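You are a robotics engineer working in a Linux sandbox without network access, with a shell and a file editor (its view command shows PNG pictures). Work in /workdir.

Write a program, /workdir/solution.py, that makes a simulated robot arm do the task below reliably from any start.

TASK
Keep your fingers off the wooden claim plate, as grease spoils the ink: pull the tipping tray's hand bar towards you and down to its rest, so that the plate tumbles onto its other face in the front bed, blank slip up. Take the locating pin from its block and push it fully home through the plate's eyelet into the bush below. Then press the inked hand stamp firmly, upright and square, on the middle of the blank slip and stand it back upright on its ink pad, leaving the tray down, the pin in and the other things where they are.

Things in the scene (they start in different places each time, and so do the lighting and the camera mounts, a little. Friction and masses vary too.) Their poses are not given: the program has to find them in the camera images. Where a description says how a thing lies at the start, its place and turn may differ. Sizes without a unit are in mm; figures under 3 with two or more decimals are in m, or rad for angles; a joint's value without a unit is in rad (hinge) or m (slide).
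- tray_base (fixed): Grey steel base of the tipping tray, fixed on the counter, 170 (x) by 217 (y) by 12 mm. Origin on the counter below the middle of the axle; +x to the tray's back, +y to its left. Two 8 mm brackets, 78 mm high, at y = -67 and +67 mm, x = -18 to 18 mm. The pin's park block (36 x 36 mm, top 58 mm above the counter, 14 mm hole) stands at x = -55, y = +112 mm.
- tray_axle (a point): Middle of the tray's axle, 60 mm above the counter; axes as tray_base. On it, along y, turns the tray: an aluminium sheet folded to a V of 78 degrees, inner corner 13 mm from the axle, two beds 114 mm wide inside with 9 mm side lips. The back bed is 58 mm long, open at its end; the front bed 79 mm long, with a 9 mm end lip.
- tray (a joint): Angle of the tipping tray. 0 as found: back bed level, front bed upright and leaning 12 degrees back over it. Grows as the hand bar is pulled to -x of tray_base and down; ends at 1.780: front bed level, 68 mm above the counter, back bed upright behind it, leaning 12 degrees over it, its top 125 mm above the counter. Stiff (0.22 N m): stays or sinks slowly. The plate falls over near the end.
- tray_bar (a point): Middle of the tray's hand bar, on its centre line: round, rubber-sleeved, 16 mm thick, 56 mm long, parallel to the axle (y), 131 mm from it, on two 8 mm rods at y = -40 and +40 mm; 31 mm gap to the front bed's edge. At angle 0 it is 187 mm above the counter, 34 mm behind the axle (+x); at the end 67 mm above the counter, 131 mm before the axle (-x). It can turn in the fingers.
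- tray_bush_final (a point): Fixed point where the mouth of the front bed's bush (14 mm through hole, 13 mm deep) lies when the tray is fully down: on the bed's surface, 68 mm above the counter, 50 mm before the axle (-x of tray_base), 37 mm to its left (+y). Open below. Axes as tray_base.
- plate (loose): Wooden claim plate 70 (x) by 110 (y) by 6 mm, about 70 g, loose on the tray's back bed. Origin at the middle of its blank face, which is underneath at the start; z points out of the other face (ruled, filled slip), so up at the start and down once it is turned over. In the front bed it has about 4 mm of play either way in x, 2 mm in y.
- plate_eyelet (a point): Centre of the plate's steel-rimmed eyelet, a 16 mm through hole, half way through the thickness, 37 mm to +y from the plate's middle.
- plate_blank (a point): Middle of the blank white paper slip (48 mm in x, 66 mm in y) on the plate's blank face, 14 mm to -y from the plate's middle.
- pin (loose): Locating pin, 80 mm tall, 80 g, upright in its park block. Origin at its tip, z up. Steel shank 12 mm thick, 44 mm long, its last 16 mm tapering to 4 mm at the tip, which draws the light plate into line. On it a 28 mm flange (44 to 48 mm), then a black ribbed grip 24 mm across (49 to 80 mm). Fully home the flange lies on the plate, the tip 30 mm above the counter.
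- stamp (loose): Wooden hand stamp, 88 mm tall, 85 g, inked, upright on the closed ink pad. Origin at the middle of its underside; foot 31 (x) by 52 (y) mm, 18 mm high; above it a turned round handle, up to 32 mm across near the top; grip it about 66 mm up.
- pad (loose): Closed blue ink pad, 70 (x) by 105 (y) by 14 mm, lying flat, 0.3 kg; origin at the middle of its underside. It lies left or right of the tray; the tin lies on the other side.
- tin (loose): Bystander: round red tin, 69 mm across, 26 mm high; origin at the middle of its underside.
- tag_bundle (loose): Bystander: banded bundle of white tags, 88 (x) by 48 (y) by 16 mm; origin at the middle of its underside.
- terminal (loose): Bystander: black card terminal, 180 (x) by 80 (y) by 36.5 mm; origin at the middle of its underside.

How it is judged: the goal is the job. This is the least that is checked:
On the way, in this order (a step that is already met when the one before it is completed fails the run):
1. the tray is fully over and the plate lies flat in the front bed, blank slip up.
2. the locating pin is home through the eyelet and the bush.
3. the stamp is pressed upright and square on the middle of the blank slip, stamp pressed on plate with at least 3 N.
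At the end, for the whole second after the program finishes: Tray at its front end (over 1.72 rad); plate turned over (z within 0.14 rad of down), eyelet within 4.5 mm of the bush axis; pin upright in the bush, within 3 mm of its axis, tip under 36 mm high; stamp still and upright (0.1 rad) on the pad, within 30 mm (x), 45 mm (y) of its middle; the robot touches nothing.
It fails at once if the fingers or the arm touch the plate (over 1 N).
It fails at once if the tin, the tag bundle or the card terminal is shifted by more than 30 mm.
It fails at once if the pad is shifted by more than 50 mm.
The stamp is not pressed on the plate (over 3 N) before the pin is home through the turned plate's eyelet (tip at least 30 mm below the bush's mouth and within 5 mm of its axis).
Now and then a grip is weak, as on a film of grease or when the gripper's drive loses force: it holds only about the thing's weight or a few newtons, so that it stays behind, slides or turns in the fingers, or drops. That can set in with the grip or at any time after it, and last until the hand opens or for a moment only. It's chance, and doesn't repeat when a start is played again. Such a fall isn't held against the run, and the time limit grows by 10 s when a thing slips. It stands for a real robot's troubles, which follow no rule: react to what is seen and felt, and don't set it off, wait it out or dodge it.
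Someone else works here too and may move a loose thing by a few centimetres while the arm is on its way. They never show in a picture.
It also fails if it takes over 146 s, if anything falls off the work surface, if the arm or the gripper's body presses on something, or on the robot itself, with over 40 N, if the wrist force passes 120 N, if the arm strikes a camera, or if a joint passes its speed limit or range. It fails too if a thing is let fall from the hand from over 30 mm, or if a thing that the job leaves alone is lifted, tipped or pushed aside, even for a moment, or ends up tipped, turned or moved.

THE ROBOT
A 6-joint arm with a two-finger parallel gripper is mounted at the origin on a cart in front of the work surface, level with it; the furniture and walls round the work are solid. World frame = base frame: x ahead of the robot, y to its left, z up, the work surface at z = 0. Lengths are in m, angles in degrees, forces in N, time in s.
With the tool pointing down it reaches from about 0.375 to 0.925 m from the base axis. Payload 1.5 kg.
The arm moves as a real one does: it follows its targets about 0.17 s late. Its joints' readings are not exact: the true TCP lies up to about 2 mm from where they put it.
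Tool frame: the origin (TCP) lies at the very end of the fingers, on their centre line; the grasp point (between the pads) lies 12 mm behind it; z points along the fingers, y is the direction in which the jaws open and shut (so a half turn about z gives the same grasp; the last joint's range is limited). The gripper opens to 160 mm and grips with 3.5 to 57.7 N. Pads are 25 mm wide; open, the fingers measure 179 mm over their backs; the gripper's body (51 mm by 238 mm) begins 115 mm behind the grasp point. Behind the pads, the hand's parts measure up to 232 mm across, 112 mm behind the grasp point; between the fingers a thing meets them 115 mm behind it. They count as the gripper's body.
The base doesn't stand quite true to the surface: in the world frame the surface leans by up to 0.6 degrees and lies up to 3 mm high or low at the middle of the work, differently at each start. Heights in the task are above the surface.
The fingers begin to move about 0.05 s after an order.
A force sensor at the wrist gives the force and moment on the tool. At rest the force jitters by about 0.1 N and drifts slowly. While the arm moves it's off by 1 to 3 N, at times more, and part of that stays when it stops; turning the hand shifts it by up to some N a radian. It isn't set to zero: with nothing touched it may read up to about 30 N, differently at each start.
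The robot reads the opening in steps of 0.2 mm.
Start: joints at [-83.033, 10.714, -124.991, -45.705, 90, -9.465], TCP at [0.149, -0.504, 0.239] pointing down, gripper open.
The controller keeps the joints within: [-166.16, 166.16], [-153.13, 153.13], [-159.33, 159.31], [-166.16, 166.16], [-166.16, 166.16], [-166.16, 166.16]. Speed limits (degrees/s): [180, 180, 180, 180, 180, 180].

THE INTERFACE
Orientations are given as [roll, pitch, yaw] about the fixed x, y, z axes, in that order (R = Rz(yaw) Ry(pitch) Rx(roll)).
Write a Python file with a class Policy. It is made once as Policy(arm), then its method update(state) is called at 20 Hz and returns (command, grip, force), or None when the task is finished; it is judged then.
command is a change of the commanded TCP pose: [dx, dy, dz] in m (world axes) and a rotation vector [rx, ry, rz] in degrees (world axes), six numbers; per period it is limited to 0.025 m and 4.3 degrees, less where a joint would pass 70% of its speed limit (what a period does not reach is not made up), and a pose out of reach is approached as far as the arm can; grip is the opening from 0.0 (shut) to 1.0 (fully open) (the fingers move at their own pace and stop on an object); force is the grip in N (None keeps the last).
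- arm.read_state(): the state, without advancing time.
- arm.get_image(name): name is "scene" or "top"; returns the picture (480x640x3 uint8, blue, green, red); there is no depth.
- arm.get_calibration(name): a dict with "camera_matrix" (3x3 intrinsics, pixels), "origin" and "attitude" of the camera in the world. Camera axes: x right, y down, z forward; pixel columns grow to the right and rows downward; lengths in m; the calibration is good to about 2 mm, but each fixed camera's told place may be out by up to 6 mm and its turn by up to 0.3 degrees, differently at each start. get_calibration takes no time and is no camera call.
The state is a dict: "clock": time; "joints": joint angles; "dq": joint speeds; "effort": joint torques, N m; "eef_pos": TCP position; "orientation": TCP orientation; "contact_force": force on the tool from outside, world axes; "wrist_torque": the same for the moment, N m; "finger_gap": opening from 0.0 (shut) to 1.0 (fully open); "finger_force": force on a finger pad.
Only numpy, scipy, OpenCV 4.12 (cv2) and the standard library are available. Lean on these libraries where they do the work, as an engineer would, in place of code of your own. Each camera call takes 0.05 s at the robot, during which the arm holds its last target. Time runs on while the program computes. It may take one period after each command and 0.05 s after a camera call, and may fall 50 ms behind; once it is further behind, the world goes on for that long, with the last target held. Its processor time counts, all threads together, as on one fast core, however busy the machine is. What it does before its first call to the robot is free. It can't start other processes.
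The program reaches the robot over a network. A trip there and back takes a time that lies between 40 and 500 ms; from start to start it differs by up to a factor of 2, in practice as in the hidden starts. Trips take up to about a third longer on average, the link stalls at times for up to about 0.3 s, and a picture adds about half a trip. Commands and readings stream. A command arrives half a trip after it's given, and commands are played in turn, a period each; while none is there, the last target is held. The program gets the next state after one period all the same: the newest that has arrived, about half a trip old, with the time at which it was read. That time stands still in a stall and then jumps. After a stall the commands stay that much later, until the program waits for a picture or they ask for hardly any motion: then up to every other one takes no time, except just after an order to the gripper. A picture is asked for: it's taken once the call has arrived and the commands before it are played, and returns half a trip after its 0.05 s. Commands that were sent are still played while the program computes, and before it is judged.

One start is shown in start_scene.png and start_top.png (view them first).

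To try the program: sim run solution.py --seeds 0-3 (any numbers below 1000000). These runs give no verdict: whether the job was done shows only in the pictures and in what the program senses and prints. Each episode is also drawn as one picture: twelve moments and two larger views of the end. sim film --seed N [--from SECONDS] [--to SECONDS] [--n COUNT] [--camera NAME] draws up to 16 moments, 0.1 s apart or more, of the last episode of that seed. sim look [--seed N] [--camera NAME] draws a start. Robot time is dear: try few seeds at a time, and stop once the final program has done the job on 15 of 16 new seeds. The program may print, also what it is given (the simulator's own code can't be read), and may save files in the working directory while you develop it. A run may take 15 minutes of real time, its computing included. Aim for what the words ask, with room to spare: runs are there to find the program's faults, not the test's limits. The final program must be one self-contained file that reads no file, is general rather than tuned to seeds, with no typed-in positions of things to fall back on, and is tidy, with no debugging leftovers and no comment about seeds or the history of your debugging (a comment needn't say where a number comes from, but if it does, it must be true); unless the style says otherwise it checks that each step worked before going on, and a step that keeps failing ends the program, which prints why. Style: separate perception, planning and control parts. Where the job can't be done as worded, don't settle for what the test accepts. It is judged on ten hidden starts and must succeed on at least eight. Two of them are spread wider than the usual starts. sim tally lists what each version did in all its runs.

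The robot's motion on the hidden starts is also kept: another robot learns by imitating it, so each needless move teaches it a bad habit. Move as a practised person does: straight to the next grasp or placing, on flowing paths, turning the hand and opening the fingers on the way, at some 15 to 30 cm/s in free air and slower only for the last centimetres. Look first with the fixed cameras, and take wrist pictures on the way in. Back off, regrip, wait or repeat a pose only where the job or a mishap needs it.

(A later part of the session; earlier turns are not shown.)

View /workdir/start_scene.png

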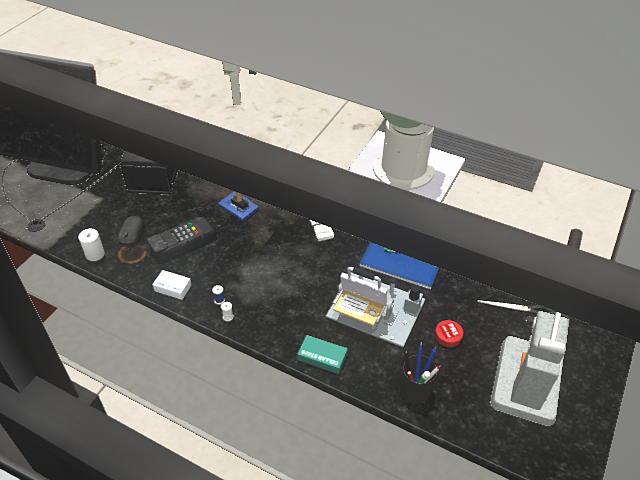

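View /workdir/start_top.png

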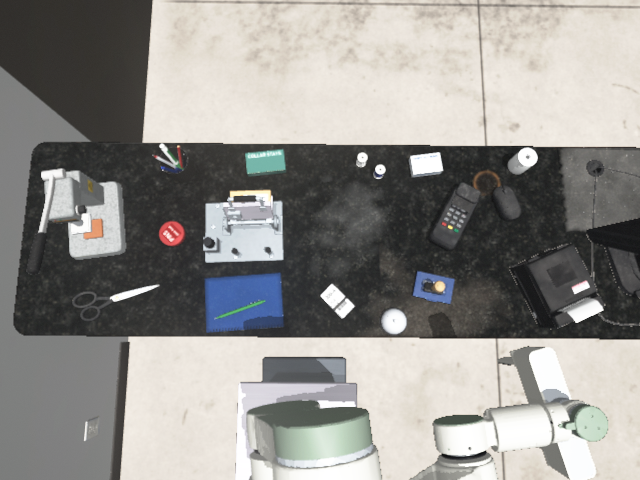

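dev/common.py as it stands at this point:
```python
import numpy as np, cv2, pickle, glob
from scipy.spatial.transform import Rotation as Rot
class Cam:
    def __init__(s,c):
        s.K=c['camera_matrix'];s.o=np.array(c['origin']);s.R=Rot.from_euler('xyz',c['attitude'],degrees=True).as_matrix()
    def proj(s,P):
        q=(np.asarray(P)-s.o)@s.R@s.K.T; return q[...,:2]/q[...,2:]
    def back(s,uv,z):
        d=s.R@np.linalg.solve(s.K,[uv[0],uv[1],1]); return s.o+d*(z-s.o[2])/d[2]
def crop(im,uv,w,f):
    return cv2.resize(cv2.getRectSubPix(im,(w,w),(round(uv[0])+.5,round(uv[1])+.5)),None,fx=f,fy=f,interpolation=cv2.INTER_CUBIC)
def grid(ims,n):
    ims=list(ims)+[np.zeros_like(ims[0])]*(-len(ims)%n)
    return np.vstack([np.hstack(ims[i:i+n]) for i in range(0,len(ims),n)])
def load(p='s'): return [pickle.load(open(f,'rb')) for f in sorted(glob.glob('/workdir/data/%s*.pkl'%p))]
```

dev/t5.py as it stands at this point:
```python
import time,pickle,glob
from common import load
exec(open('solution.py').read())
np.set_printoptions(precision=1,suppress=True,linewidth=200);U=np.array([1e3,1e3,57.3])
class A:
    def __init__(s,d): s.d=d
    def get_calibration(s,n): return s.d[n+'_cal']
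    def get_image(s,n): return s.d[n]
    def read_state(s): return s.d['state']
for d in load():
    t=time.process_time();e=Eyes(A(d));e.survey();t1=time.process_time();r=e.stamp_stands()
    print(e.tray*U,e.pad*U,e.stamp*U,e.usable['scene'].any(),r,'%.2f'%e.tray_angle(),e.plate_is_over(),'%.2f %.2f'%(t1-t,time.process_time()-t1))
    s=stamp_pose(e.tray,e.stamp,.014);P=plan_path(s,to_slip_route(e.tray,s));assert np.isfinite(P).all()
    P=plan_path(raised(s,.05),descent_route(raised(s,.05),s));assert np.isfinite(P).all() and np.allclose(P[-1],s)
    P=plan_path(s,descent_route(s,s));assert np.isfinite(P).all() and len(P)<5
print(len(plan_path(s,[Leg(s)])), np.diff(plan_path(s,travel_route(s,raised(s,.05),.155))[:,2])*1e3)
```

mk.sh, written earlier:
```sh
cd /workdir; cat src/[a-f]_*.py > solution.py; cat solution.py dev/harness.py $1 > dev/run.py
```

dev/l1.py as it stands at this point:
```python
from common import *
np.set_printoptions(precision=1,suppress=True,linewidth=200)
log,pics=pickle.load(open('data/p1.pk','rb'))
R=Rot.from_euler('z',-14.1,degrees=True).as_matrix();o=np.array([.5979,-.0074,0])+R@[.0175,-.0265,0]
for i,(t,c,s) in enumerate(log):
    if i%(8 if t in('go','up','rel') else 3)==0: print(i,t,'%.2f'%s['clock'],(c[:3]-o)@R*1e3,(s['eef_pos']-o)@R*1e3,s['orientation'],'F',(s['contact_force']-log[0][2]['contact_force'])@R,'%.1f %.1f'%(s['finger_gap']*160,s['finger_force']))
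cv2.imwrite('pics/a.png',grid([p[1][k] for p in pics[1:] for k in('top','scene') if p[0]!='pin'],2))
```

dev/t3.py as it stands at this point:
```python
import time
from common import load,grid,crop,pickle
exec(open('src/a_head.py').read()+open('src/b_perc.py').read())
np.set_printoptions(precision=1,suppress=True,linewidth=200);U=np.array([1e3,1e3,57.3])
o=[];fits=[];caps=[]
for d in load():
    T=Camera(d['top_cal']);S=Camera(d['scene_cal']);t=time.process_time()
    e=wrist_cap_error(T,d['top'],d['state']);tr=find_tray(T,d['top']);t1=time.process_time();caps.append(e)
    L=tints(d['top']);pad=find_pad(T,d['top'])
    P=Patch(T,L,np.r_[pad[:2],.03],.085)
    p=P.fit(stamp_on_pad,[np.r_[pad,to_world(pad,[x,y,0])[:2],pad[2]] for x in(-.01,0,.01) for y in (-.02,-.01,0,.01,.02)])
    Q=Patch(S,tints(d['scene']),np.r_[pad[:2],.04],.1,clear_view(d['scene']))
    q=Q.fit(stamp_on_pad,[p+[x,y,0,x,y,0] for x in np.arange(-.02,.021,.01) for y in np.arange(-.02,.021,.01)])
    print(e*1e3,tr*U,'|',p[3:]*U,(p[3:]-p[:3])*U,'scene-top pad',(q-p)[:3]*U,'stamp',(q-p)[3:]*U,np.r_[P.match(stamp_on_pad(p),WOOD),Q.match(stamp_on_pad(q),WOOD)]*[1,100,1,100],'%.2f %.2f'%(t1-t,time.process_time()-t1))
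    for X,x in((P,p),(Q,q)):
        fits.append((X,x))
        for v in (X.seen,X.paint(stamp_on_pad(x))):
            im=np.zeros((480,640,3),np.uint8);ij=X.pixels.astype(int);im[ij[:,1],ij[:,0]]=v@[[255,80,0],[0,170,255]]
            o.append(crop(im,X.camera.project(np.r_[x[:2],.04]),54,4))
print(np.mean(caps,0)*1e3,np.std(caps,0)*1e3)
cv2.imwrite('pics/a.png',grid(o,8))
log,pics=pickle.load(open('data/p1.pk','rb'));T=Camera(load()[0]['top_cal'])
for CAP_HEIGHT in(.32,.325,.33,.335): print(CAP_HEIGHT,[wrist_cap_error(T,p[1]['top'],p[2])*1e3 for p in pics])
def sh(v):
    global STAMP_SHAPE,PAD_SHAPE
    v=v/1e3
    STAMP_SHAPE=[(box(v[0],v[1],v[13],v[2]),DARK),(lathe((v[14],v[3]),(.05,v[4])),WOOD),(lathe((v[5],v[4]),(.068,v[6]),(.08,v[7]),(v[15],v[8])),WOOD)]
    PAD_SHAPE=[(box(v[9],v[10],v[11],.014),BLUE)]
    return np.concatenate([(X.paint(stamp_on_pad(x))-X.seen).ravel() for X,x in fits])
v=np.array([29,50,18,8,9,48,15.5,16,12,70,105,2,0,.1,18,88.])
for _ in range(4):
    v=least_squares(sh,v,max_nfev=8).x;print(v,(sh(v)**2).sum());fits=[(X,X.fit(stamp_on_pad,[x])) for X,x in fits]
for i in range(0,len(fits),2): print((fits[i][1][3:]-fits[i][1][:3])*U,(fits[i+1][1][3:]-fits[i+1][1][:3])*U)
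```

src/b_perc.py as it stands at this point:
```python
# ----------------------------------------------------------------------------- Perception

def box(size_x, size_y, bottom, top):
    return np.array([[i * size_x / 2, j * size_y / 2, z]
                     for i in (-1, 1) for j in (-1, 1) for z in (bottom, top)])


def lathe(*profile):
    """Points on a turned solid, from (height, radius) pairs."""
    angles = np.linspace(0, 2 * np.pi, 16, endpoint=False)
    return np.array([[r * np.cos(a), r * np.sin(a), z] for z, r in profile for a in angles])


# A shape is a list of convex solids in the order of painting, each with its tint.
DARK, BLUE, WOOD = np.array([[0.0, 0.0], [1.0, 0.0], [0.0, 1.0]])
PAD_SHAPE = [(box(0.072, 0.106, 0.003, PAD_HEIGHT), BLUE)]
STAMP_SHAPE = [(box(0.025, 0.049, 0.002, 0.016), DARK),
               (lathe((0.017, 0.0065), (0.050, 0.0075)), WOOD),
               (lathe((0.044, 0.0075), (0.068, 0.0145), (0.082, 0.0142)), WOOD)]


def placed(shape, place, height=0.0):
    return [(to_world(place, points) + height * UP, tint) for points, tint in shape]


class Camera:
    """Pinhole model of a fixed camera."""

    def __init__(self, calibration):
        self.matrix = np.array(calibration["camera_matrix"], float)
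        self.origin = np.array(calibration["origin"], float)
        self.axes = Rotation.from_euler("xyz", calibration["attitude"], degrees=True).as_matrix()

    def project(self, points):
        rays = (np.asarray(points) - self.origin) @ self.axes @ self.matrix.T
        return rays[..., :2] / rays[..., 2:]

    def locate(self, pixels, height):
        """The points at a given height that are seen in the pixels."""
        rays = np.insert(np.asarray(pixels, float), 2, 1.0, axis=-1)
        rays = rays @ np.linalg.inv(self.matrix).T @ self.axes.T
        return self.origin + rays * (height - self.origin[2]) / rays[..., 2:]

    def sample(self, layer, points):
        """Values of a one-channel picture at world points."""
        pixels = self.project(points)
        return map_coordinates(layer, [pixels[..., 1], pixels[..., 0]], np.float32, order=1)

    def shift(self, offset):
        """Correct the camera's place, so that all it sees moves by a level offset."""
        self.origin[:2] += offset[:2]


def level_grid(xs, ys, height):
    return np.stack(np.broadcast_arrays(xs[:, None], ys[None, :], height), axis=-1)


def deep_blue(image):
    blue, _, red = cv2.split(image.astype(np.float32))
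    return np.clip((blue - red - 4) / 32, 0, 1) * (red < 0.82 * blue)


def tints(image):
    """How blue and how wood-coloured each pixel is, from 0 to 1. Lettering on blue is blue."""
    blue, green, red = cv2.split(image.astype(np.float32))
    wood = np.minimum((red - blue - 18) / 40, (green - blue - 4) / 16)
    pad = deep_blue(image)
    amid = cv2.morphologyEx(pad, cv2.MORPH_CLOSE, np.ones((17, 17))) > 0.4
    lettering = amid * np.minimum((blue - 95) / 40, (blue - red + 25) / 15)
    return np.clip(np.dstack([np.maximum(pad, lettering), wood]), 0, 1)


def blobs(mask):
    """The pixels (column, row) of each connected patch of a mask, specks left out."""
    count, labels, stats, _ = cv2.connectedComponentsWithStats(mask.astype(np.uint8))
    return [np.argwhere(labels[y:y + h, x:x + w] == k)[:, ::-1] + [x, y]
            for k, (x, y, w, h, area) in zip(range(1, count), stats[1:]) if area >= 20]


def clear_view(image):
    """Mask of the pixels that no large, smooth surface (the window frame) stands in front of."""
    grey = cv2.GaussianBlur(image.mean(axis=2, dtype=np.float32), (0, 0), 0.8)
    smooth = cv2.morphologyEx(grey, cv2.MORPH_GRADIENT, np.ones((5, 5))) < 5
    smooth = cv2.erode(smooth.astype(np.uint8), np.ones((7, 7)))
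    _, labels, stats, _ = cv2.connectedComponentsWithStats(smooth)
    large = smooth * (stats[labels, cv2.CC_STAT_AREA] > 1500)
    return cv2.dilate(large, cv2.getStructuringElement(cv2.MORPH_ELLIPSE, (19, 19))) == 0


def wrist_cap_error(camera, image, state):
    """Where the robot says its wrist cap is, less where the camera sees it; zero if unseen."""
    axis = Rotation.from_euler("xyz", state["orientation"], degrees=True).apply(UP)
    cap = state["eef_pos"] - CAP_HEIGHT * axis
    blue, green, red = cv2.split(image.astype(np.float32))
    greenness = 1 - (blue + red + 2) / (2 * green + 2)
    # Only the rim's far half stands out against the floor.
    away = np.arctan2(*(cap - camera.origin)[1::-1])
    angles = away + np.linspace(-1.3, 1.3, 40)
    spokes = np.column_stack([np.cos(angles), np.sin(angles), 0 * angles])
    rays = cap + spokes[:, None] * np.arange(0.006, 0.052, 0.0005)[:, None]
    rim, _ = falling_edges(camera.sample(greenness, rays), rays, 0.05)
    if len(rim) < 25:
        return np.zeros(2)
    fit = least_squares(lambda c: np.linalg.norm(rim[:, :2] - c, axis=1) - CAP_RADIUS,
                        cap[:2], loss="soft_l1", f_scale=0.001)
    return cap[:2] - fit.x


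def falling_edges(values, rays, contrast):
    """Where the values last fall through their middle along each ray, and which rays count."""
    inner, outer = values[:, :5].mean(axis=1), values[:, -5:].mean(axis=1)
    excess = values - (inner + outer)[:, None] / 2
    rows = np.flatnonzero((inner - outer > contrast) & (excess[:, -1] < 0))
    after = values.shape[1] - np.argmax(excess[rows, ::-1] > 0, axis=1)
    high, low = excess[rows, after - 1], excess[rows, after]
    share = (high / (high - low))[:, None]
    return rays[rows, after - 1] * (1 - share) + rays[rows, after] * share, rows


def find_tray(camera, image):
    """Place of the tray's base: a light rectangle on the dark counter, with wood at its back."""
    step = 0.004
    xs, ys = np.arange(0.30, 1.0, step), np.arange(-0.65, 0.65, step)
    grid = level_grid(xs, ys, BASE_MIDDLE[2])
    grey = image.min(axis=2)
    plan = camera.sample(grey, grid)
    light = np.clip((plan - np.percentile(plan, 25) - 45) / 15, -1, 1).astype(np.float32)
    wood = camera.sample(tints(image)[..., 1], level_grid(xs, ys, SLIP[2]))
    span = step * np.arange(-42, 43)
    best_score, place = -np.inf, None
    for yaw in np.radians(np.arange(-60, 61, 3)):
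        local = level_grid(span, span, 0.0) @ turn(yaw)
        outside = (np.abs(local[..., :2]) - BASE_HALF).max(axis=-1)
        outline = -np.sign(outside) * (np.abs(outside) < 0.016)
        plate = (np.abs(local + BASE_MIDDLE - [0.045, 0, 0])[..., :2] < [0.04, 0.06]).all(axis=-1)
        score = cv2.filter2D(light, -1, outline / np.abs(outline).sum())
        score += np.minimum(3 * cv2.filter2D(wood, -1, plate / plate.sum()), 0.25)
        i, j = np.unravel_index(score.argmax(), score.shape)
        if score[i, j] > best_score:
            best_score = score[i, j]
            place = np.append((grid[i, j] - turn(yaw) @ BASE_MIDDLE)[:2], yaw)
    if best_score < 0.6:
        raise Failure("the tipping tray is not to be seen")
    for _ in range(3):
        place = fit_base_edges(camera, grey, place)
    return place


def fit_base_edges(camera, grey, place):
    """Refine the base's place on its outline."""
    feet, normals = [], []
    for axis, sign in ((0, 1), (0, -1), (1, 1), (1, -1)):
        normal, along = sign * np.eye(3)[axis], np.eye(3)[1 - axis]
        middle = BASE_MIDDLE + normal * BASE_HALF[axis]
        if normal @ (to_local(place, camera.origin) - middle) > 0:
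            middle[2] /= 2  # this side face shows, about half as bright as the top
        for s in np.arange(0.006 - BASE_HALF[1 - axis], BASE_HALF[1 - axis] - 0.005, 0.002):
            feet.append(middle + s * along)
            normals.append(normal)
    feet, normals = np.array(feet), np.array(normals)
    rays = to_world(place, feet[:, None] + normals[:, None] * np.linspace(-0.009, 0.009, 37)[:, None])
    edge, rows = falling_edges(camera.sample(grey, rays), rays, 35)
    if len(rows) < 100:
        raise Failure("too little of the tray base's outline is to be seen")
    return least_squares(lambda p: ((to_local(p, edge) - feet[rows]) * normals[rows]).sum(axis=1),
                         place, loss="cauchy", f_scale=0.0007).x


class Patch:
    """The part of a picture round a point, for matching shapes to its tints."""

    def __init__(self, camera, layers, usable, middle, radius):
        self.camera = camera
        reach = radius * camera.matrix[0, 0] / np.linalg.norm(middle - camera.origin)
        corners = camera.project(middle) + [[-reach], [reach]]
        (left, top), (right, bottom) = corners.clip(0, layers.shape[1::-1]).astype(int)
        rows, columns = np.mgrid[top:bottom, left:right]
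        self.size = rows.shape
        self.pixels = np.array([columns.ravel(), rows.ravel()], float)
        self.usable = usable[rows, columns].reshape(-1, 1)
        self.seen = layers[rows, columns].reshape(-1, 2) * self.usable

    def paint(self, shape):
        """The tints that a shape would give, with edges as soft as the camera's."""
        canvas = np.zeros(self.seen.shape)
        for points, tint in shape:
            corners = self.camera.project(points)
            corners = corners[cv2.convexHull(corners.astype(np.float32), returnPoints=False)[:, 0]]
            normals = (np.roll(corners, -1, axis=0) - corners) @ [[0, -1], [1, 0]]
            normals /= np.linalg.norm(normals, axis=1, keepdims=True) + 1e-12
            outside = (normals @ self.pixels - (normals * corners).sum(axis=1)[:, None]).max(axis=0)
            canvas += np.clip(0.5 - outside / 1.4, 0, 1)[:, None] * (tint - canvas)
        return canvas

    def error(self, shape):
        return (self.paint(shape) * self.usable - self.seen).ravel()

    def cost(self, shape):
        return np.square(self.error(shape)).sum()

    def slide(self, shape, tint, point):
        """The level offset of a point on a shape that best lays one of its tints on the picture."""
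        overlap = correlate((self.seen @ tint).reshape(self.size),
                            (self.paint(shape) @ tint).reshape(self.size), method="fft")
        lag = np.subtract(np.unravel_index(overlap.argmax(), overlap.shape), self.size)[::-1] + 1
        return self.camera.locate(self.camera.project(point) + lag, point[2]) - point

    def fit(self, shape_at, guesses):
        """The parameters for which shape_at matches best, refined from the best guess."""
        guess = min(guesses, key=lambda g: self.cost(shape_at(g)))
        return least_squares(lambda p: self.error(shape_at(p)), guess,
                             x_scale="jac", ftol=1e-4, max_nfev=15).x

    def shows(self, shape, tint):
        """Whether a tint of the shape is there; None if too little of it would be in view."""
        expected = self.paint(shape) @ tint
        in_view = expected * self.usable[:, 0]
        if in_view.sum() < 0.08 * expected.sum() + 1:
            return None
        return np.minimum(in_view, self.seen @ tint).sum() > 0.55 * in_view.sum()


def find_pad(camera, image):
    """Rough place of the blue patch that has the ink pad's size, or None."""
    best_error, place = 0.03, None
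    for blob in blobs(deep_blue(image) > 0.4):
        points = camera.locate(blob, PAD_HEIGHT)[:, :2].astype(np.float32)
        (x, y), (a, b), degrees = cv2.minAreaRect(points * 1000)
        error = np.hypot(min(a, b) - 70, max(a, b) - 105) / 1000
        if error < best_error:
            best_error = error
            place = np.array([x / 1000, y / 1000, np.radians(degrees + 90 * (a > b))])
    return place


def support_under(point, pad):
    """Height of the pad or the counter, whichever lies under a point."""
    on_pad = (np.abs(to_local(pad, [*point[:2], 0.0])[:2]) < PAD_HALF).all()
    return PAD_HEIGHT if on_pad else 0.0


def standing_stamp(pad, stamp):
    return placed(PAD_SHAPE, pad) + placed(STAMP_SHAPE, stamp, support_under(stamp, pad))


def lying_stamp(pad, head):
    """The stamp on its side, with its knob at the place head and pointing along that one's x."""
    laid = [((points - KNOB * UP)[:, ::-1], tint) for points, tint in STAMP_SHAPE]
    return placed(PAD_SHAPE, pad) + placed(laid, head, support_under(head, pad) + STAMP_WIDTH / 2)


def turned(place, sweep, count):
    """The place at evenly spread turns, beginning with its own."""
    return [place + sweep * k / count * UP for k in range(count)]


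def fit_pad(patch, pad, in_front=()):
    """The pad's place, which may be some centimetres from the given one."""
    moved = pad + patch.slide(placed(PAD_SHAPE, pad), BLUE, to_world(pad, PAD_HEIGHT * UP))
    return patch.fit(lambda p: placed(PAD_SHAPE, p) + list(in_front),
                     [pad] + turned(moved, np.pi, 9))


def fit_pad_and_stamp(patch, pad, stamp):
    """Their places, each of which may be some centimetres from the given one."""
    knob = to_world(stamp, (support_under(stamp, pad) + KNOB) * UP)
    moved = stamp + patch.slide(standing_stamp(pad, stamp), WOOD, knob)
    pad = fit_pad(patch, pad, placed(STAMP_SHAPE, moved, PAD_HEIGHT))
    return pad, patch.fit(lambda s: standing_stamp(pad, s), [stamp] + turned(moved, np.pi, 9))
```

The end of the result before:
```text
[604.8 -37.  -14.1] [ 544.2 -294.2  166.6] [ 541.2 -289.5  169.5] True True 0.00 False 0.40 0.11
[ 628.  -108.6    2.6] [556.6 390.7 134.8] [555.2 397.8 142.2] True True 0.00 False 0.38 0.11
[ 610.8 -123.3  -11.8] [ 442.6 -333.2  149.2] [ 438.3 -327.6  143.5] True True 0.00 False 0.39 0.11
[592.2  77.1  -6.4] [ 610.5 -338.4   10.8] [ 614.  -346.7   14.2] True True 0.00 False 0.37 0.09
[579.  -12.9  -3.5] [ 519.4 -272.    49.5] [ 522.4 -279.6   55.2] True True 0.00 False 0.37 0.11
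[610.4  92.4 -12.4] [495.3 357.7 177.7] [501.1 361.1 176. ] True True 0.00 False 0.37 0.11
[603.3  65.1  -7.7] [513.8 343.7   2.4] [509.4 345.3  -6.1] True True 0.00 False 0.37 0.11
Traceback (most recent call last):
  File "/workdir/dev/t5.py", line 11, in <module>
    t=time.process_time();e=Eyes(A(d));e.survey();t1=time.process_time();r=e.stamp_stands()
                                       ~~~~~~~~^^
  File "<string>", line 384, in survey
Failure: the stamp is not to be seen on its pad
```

```bash
cd /workdir; cat > dev/t6.py <<'E'
from common import load,crop,grid
exec(open('solution.py').read())
np.set_printoptions(precision=3,suppress=True)
o=[]
for i,d in enumerate(load()):
    T=Camera(d['top_cal']);r=find_pad(T,d['top']);print(i,r,[(len(b),np.round(cv2.minAreaRect(T.locate(b,.014)[:,:2].astype(np.float32)*1000)[1])) for b in blobs(deep_blue(d['top'])>.4) if len(b)>200])
    c=T.project(np.r_[r[:2],.014]);o+=[crop(d['top'],c,60,3),crop((tints(d['top'])@[[255,80,0],[0,170,255]]).astype(np.uint8),c,60,3)]
cv2.imwrite('pics/a.png',grid(o,8))
E
python3 dev/t6.py
```

```text
0 [ 0.544 -0.293  2.911] [(751, array([ 72., 114.])), (779, array([108.,  76.])), (4186, array([151., 214.]))]
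1 [0.556 0.382 2.343] [(751, array([ 71., 114.])), (738, array([112.,  74.])), (4064, array([151., 212.]))]
2 [ 0.445 -0.333  2.61 ] [(686, array([ 66., 114.])), (771, array([108.,  76.])), (4012, array([151., 213.]))]
3 [ 0.609 -0.335  0.186] [(664, array([ 64., 112.])), (684, array([ 76., 108.])), (4009, array([150., 213.]))]
4 [ 0.517 -0.276  0.868] [(694, array([ 64., 113.])), (766, array([ 76., 109.])), (4052, array([151., 214.]))]
5 [0.488 0.362 3.082] [(738, array([ 68., 114.])), (794, array([108.,  74.])), (4246, array([150., 212.]))]
6 [0.513 0.341 0.032] [(759, array([ 69., 114.])), (811, array([ 75., 110.])), (4271, array([151., 214.]))]
7 [0.765 0.103 0.111] [(652, array([ 67., 112.])), (780, array([110.,  76.])), (4012, array([151., 213.]))]
8 [0.511 0.343 1.24 ] [(648, array([ 64., 112.])), (719, array([ 76., 108.])), (4095, array([151., 213.]))]
9 [ 0.511 -0.252  3.046] [(688, array([ 64., 113.])), (761, array([108.,  76.])), (4016, array([151., 212.]))]
10 [0.613 0.217 1.896] [(741, array([ 71., 113.])), (749, array([109.,  76.])), (4215, array([150., 212.]))]
```

```bash
cd /workdir; python3 - <<'E'
s=open('src/b_perc.py').read()
s=s.replace('blue, _, red = cv2','blue, green, red = cv2').replace('* (red < 0.82 * blue)','* ((red < 0.82 * blue) & (green < 0.93 * blue))').replace('min(a, b) - 70, max(a, b) - 105','min(a, b) - 74, max(a, b) - 108')
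open('src/b_perc.py','w').write(s)
E
sh dev/mk.sh; OMP_NUM_THREADS=1 OPENBLAS_NUM_THREADS=1 python3 dev/t5.py && python3 dev/t6.py | cut -c1-150 && sim run dev/run.py --seeds 6-13
```

```text
[604.8 -37.  -14.1] [ 544.2 -294.2  166.6] [ 541.2 -289.5  169.5] True True 0.00 False 0.36 0.11
[ 628.  -108.6    2.6] [556.6 390.7 134.8] [555.2 397.8 142.2] True True 0.00 False 0.35 0.11
[ 610.8 -123.3  -11.8] [ 442.6 -333.2  149.2] [ 438.3 -327.6  143.5] True True 0.00 False 0.37 0.11
[592.2  77.1  -6.4] [ 610.5 -338.4   10.8] [ 614.  -346.7   14.2] True True 0.00 False 0.36 0.10
[579.  -12.9  -3.5] [ 519.4 -272.    49.5] [ 522.4 -279.6   55.2] True True 0.00 False 0.35 0.11
[610.4  92.4 -12.4] [495.3 357.7 177.7] [501.1 361.1 176. ] True True 0.00 False 0.36 0.11
[603.3  65.1  -7.7] [513.8 343.7   2.4] [509.4 345.3  -6.1] True True 0.00 False 0.35 0.10
[ 579.5 -131.2  -10.2] [511.6 371.1 153.9] [514.  364.1 153. ] True True 0.00 False 0.35 0.10
[589.  138.2   8.1] [514.  348.7  71.2] [515.9 344.7  64.3] True True 0.00 False 0.37 0.10
[618.9   6.8   7.7] [ 507.7 -255.4  174.7] [ 501.6 -254.9  177.3] True True 0.00 False 0.35 0.12
[565.9 -89.  -13.5] [621.2 220.5 108.4] [620.4 217.4 106.4] True True 0.00 False 0.36 0.11
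2 [1.2 2.6 4.3 6.1 7.6 8.1 7.2 5.6 3.8 2.1 0.8 0.2]
0 [ 0.544 -0.293  2.911] [(779, array([108.,  76.])), (4093, array([151., 214.]))]
1 [0.556 0.382 2.343] [(738, array([112.,  74.])), (3969, array([151., 212.]))]
2 [ 0.445 -0.333  2.61 ] [(771, array([108.,  76.])), (3926, array([151., 213.]))]
3 [ 0.609 -0.335  0.186] [(684, array([ 76., 108.])), (3923, array([150., 213.]))]
4 [ 0.517 -0.276  0.868] [(766, array([ 76., 109.])), (3943, array([151., 214.]))]
5 [0.488 0.362 3.082] [(794, array([108.,  74.])), (4141, array([150., 212.]))]
6 [0.513 0.341 0.032] [(811, array([ 75., 110.])), (4167, array([151., 214.]))]
7 [0.509 0.373 2.684] [(780, array([110.,  76.])), (3922, array([151., 213.]))]
8 [0.511 0.343 1.24 ] [(719, array([ 76., 108.])), (4013, array([151., 213.]))]
9 [ 0.511 -0.252  3.046] [(761, array([108.,  76.])), (3928, array([151., 212.]))]
10 [0.613 0.217 1.896] [(749, array([109.,  76.])), (4121, array([150., 212.]))]
seed 6: ran (33.28 s, 0.58 s of it while the program computed)
  peaks (forces smoothed over 0.04 s; joint_speed as a share of its limit): {'wrist_N': 18.96, 'joint_speed': 0.37}
  printed:
    Done: plate turned, pinned and stamped; stamp back on its pad.
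    log 61524 felt[0. 0.] top:True felt[ 0.  -0.9] scene:True scene:True
seed 7: ran (38.48 s, 0.59 s of it while the program computed)
  peaks (forces smoothed over 0.04 s; joint_speed as a share of its limit): {'wrist_N': 24.01, 'joint_speed': 0.34}
  printed:
    Done: plate turned, pinned and stamped; stamp back on its pad.
    log 60825 felt[-1.  0.] top:True felt[ 0. -1.] scene:True scene:True
seed 8: ran (36.76 s, 0.68 s of it while the program computed)
  peaks (forces smoothed over 0.04 s; joint_speed as a share of its limit): {'wrist_N': 22.1, 'joint_speed': 0.33}
  printed:
    Done: plate turned, pinned and stamped; stamp back on its pad.
    log 19100 felt[-0.9  0. ] top:False felt[0. 0.] scene:True scene:True
seed 9: ran (33.71 s, 0.56 s of it while the program computed)
  peaks (forces smoothed over 0.04 s; joint_speed as a share of its limit): {'wrist_N': 21.38, 'joint_speed': 0.32}
  printed:
    Done: plate turned, pinned and stamped; stamp back on its pad.
    log 53503 felt[-1.1  0. ] top:True felt[0.  0.2] scene:True scene:True
seed 10: ran (38.8 s, 0.57 s of it while the program computed)
  peaks (forces smoothed over 0.04 s; joint_speed as a share of its limit): {'wrist_N': 20.17, 'joint_speed': 0.32}
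  printed:
    Done: plate turned, pinned and stamped; stamp back on its pad.
    log 05215 felt[1.3 0. ] top:True felt[0. 0.] scene:True scene:True
seed 11: ran (36.54 s, 0.62 s of it while the program computed)
  peaks (forces smoothed over 0.04 s; joint_speed as a share of its limit): {'wrist_N': 19.24, 'joint_speed': 0.38}
  printed:
    Done: plate turned, pinned and stamped; stamp back on its pad.
    log 34218 felt[3.3 0. ] top:True felt[0.  0.1] scene:True scene:True
seed 12: ran (16.19 s, 0.42 s of it while the program computed)
  peaks (forces smoothed over 0.04 s; joint_speed as a share of its limit): {'wrist_N': 27.82, 'joint_speed': 0.26}
  printed:
    7.5 s: the bar slipped or stuck
    Stopped: the hand ran into something on its way.
    log 30755
seed 13: ran (47.73 s, 0.52 s of it while the program computed)
  peaks (forces smoothed over 0.04 s; joint_speed as a share of its limit): {'wrist_N': 24.44, 'joint_speed': 0.35}
  printed:
    19.9 s: the grip on the pin is poor
    29.2 s: the stamp is not in the hand
    Done: plate turned, pinned and stamped; stamp back on its pad.
    log 00867 felt[-3.  0.] top:True felt[0. 0.] scene:True scene:True scene:True
seed 6 drawn, picture: /workdir/pics/film_27_6.png
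seed 7 drawn, picture: /workdir/pics/film_27_7.png
seed 8 drawn, picture: /workdir/pics/film_27_8.png
seed 9 drawn, picture: /workdir/pics/film_27_9.png
seed 10 drawn, picture: /workdir/pics/film_27_10.png
seed 11 drawn, picture: /workdir/pics/film_27_11.png
seed 12 drawn, picture: /workdir/pics/film_27_12.png
seed 13 drawn, picture: /workdir/pics/film_27_13.png
8 run
```

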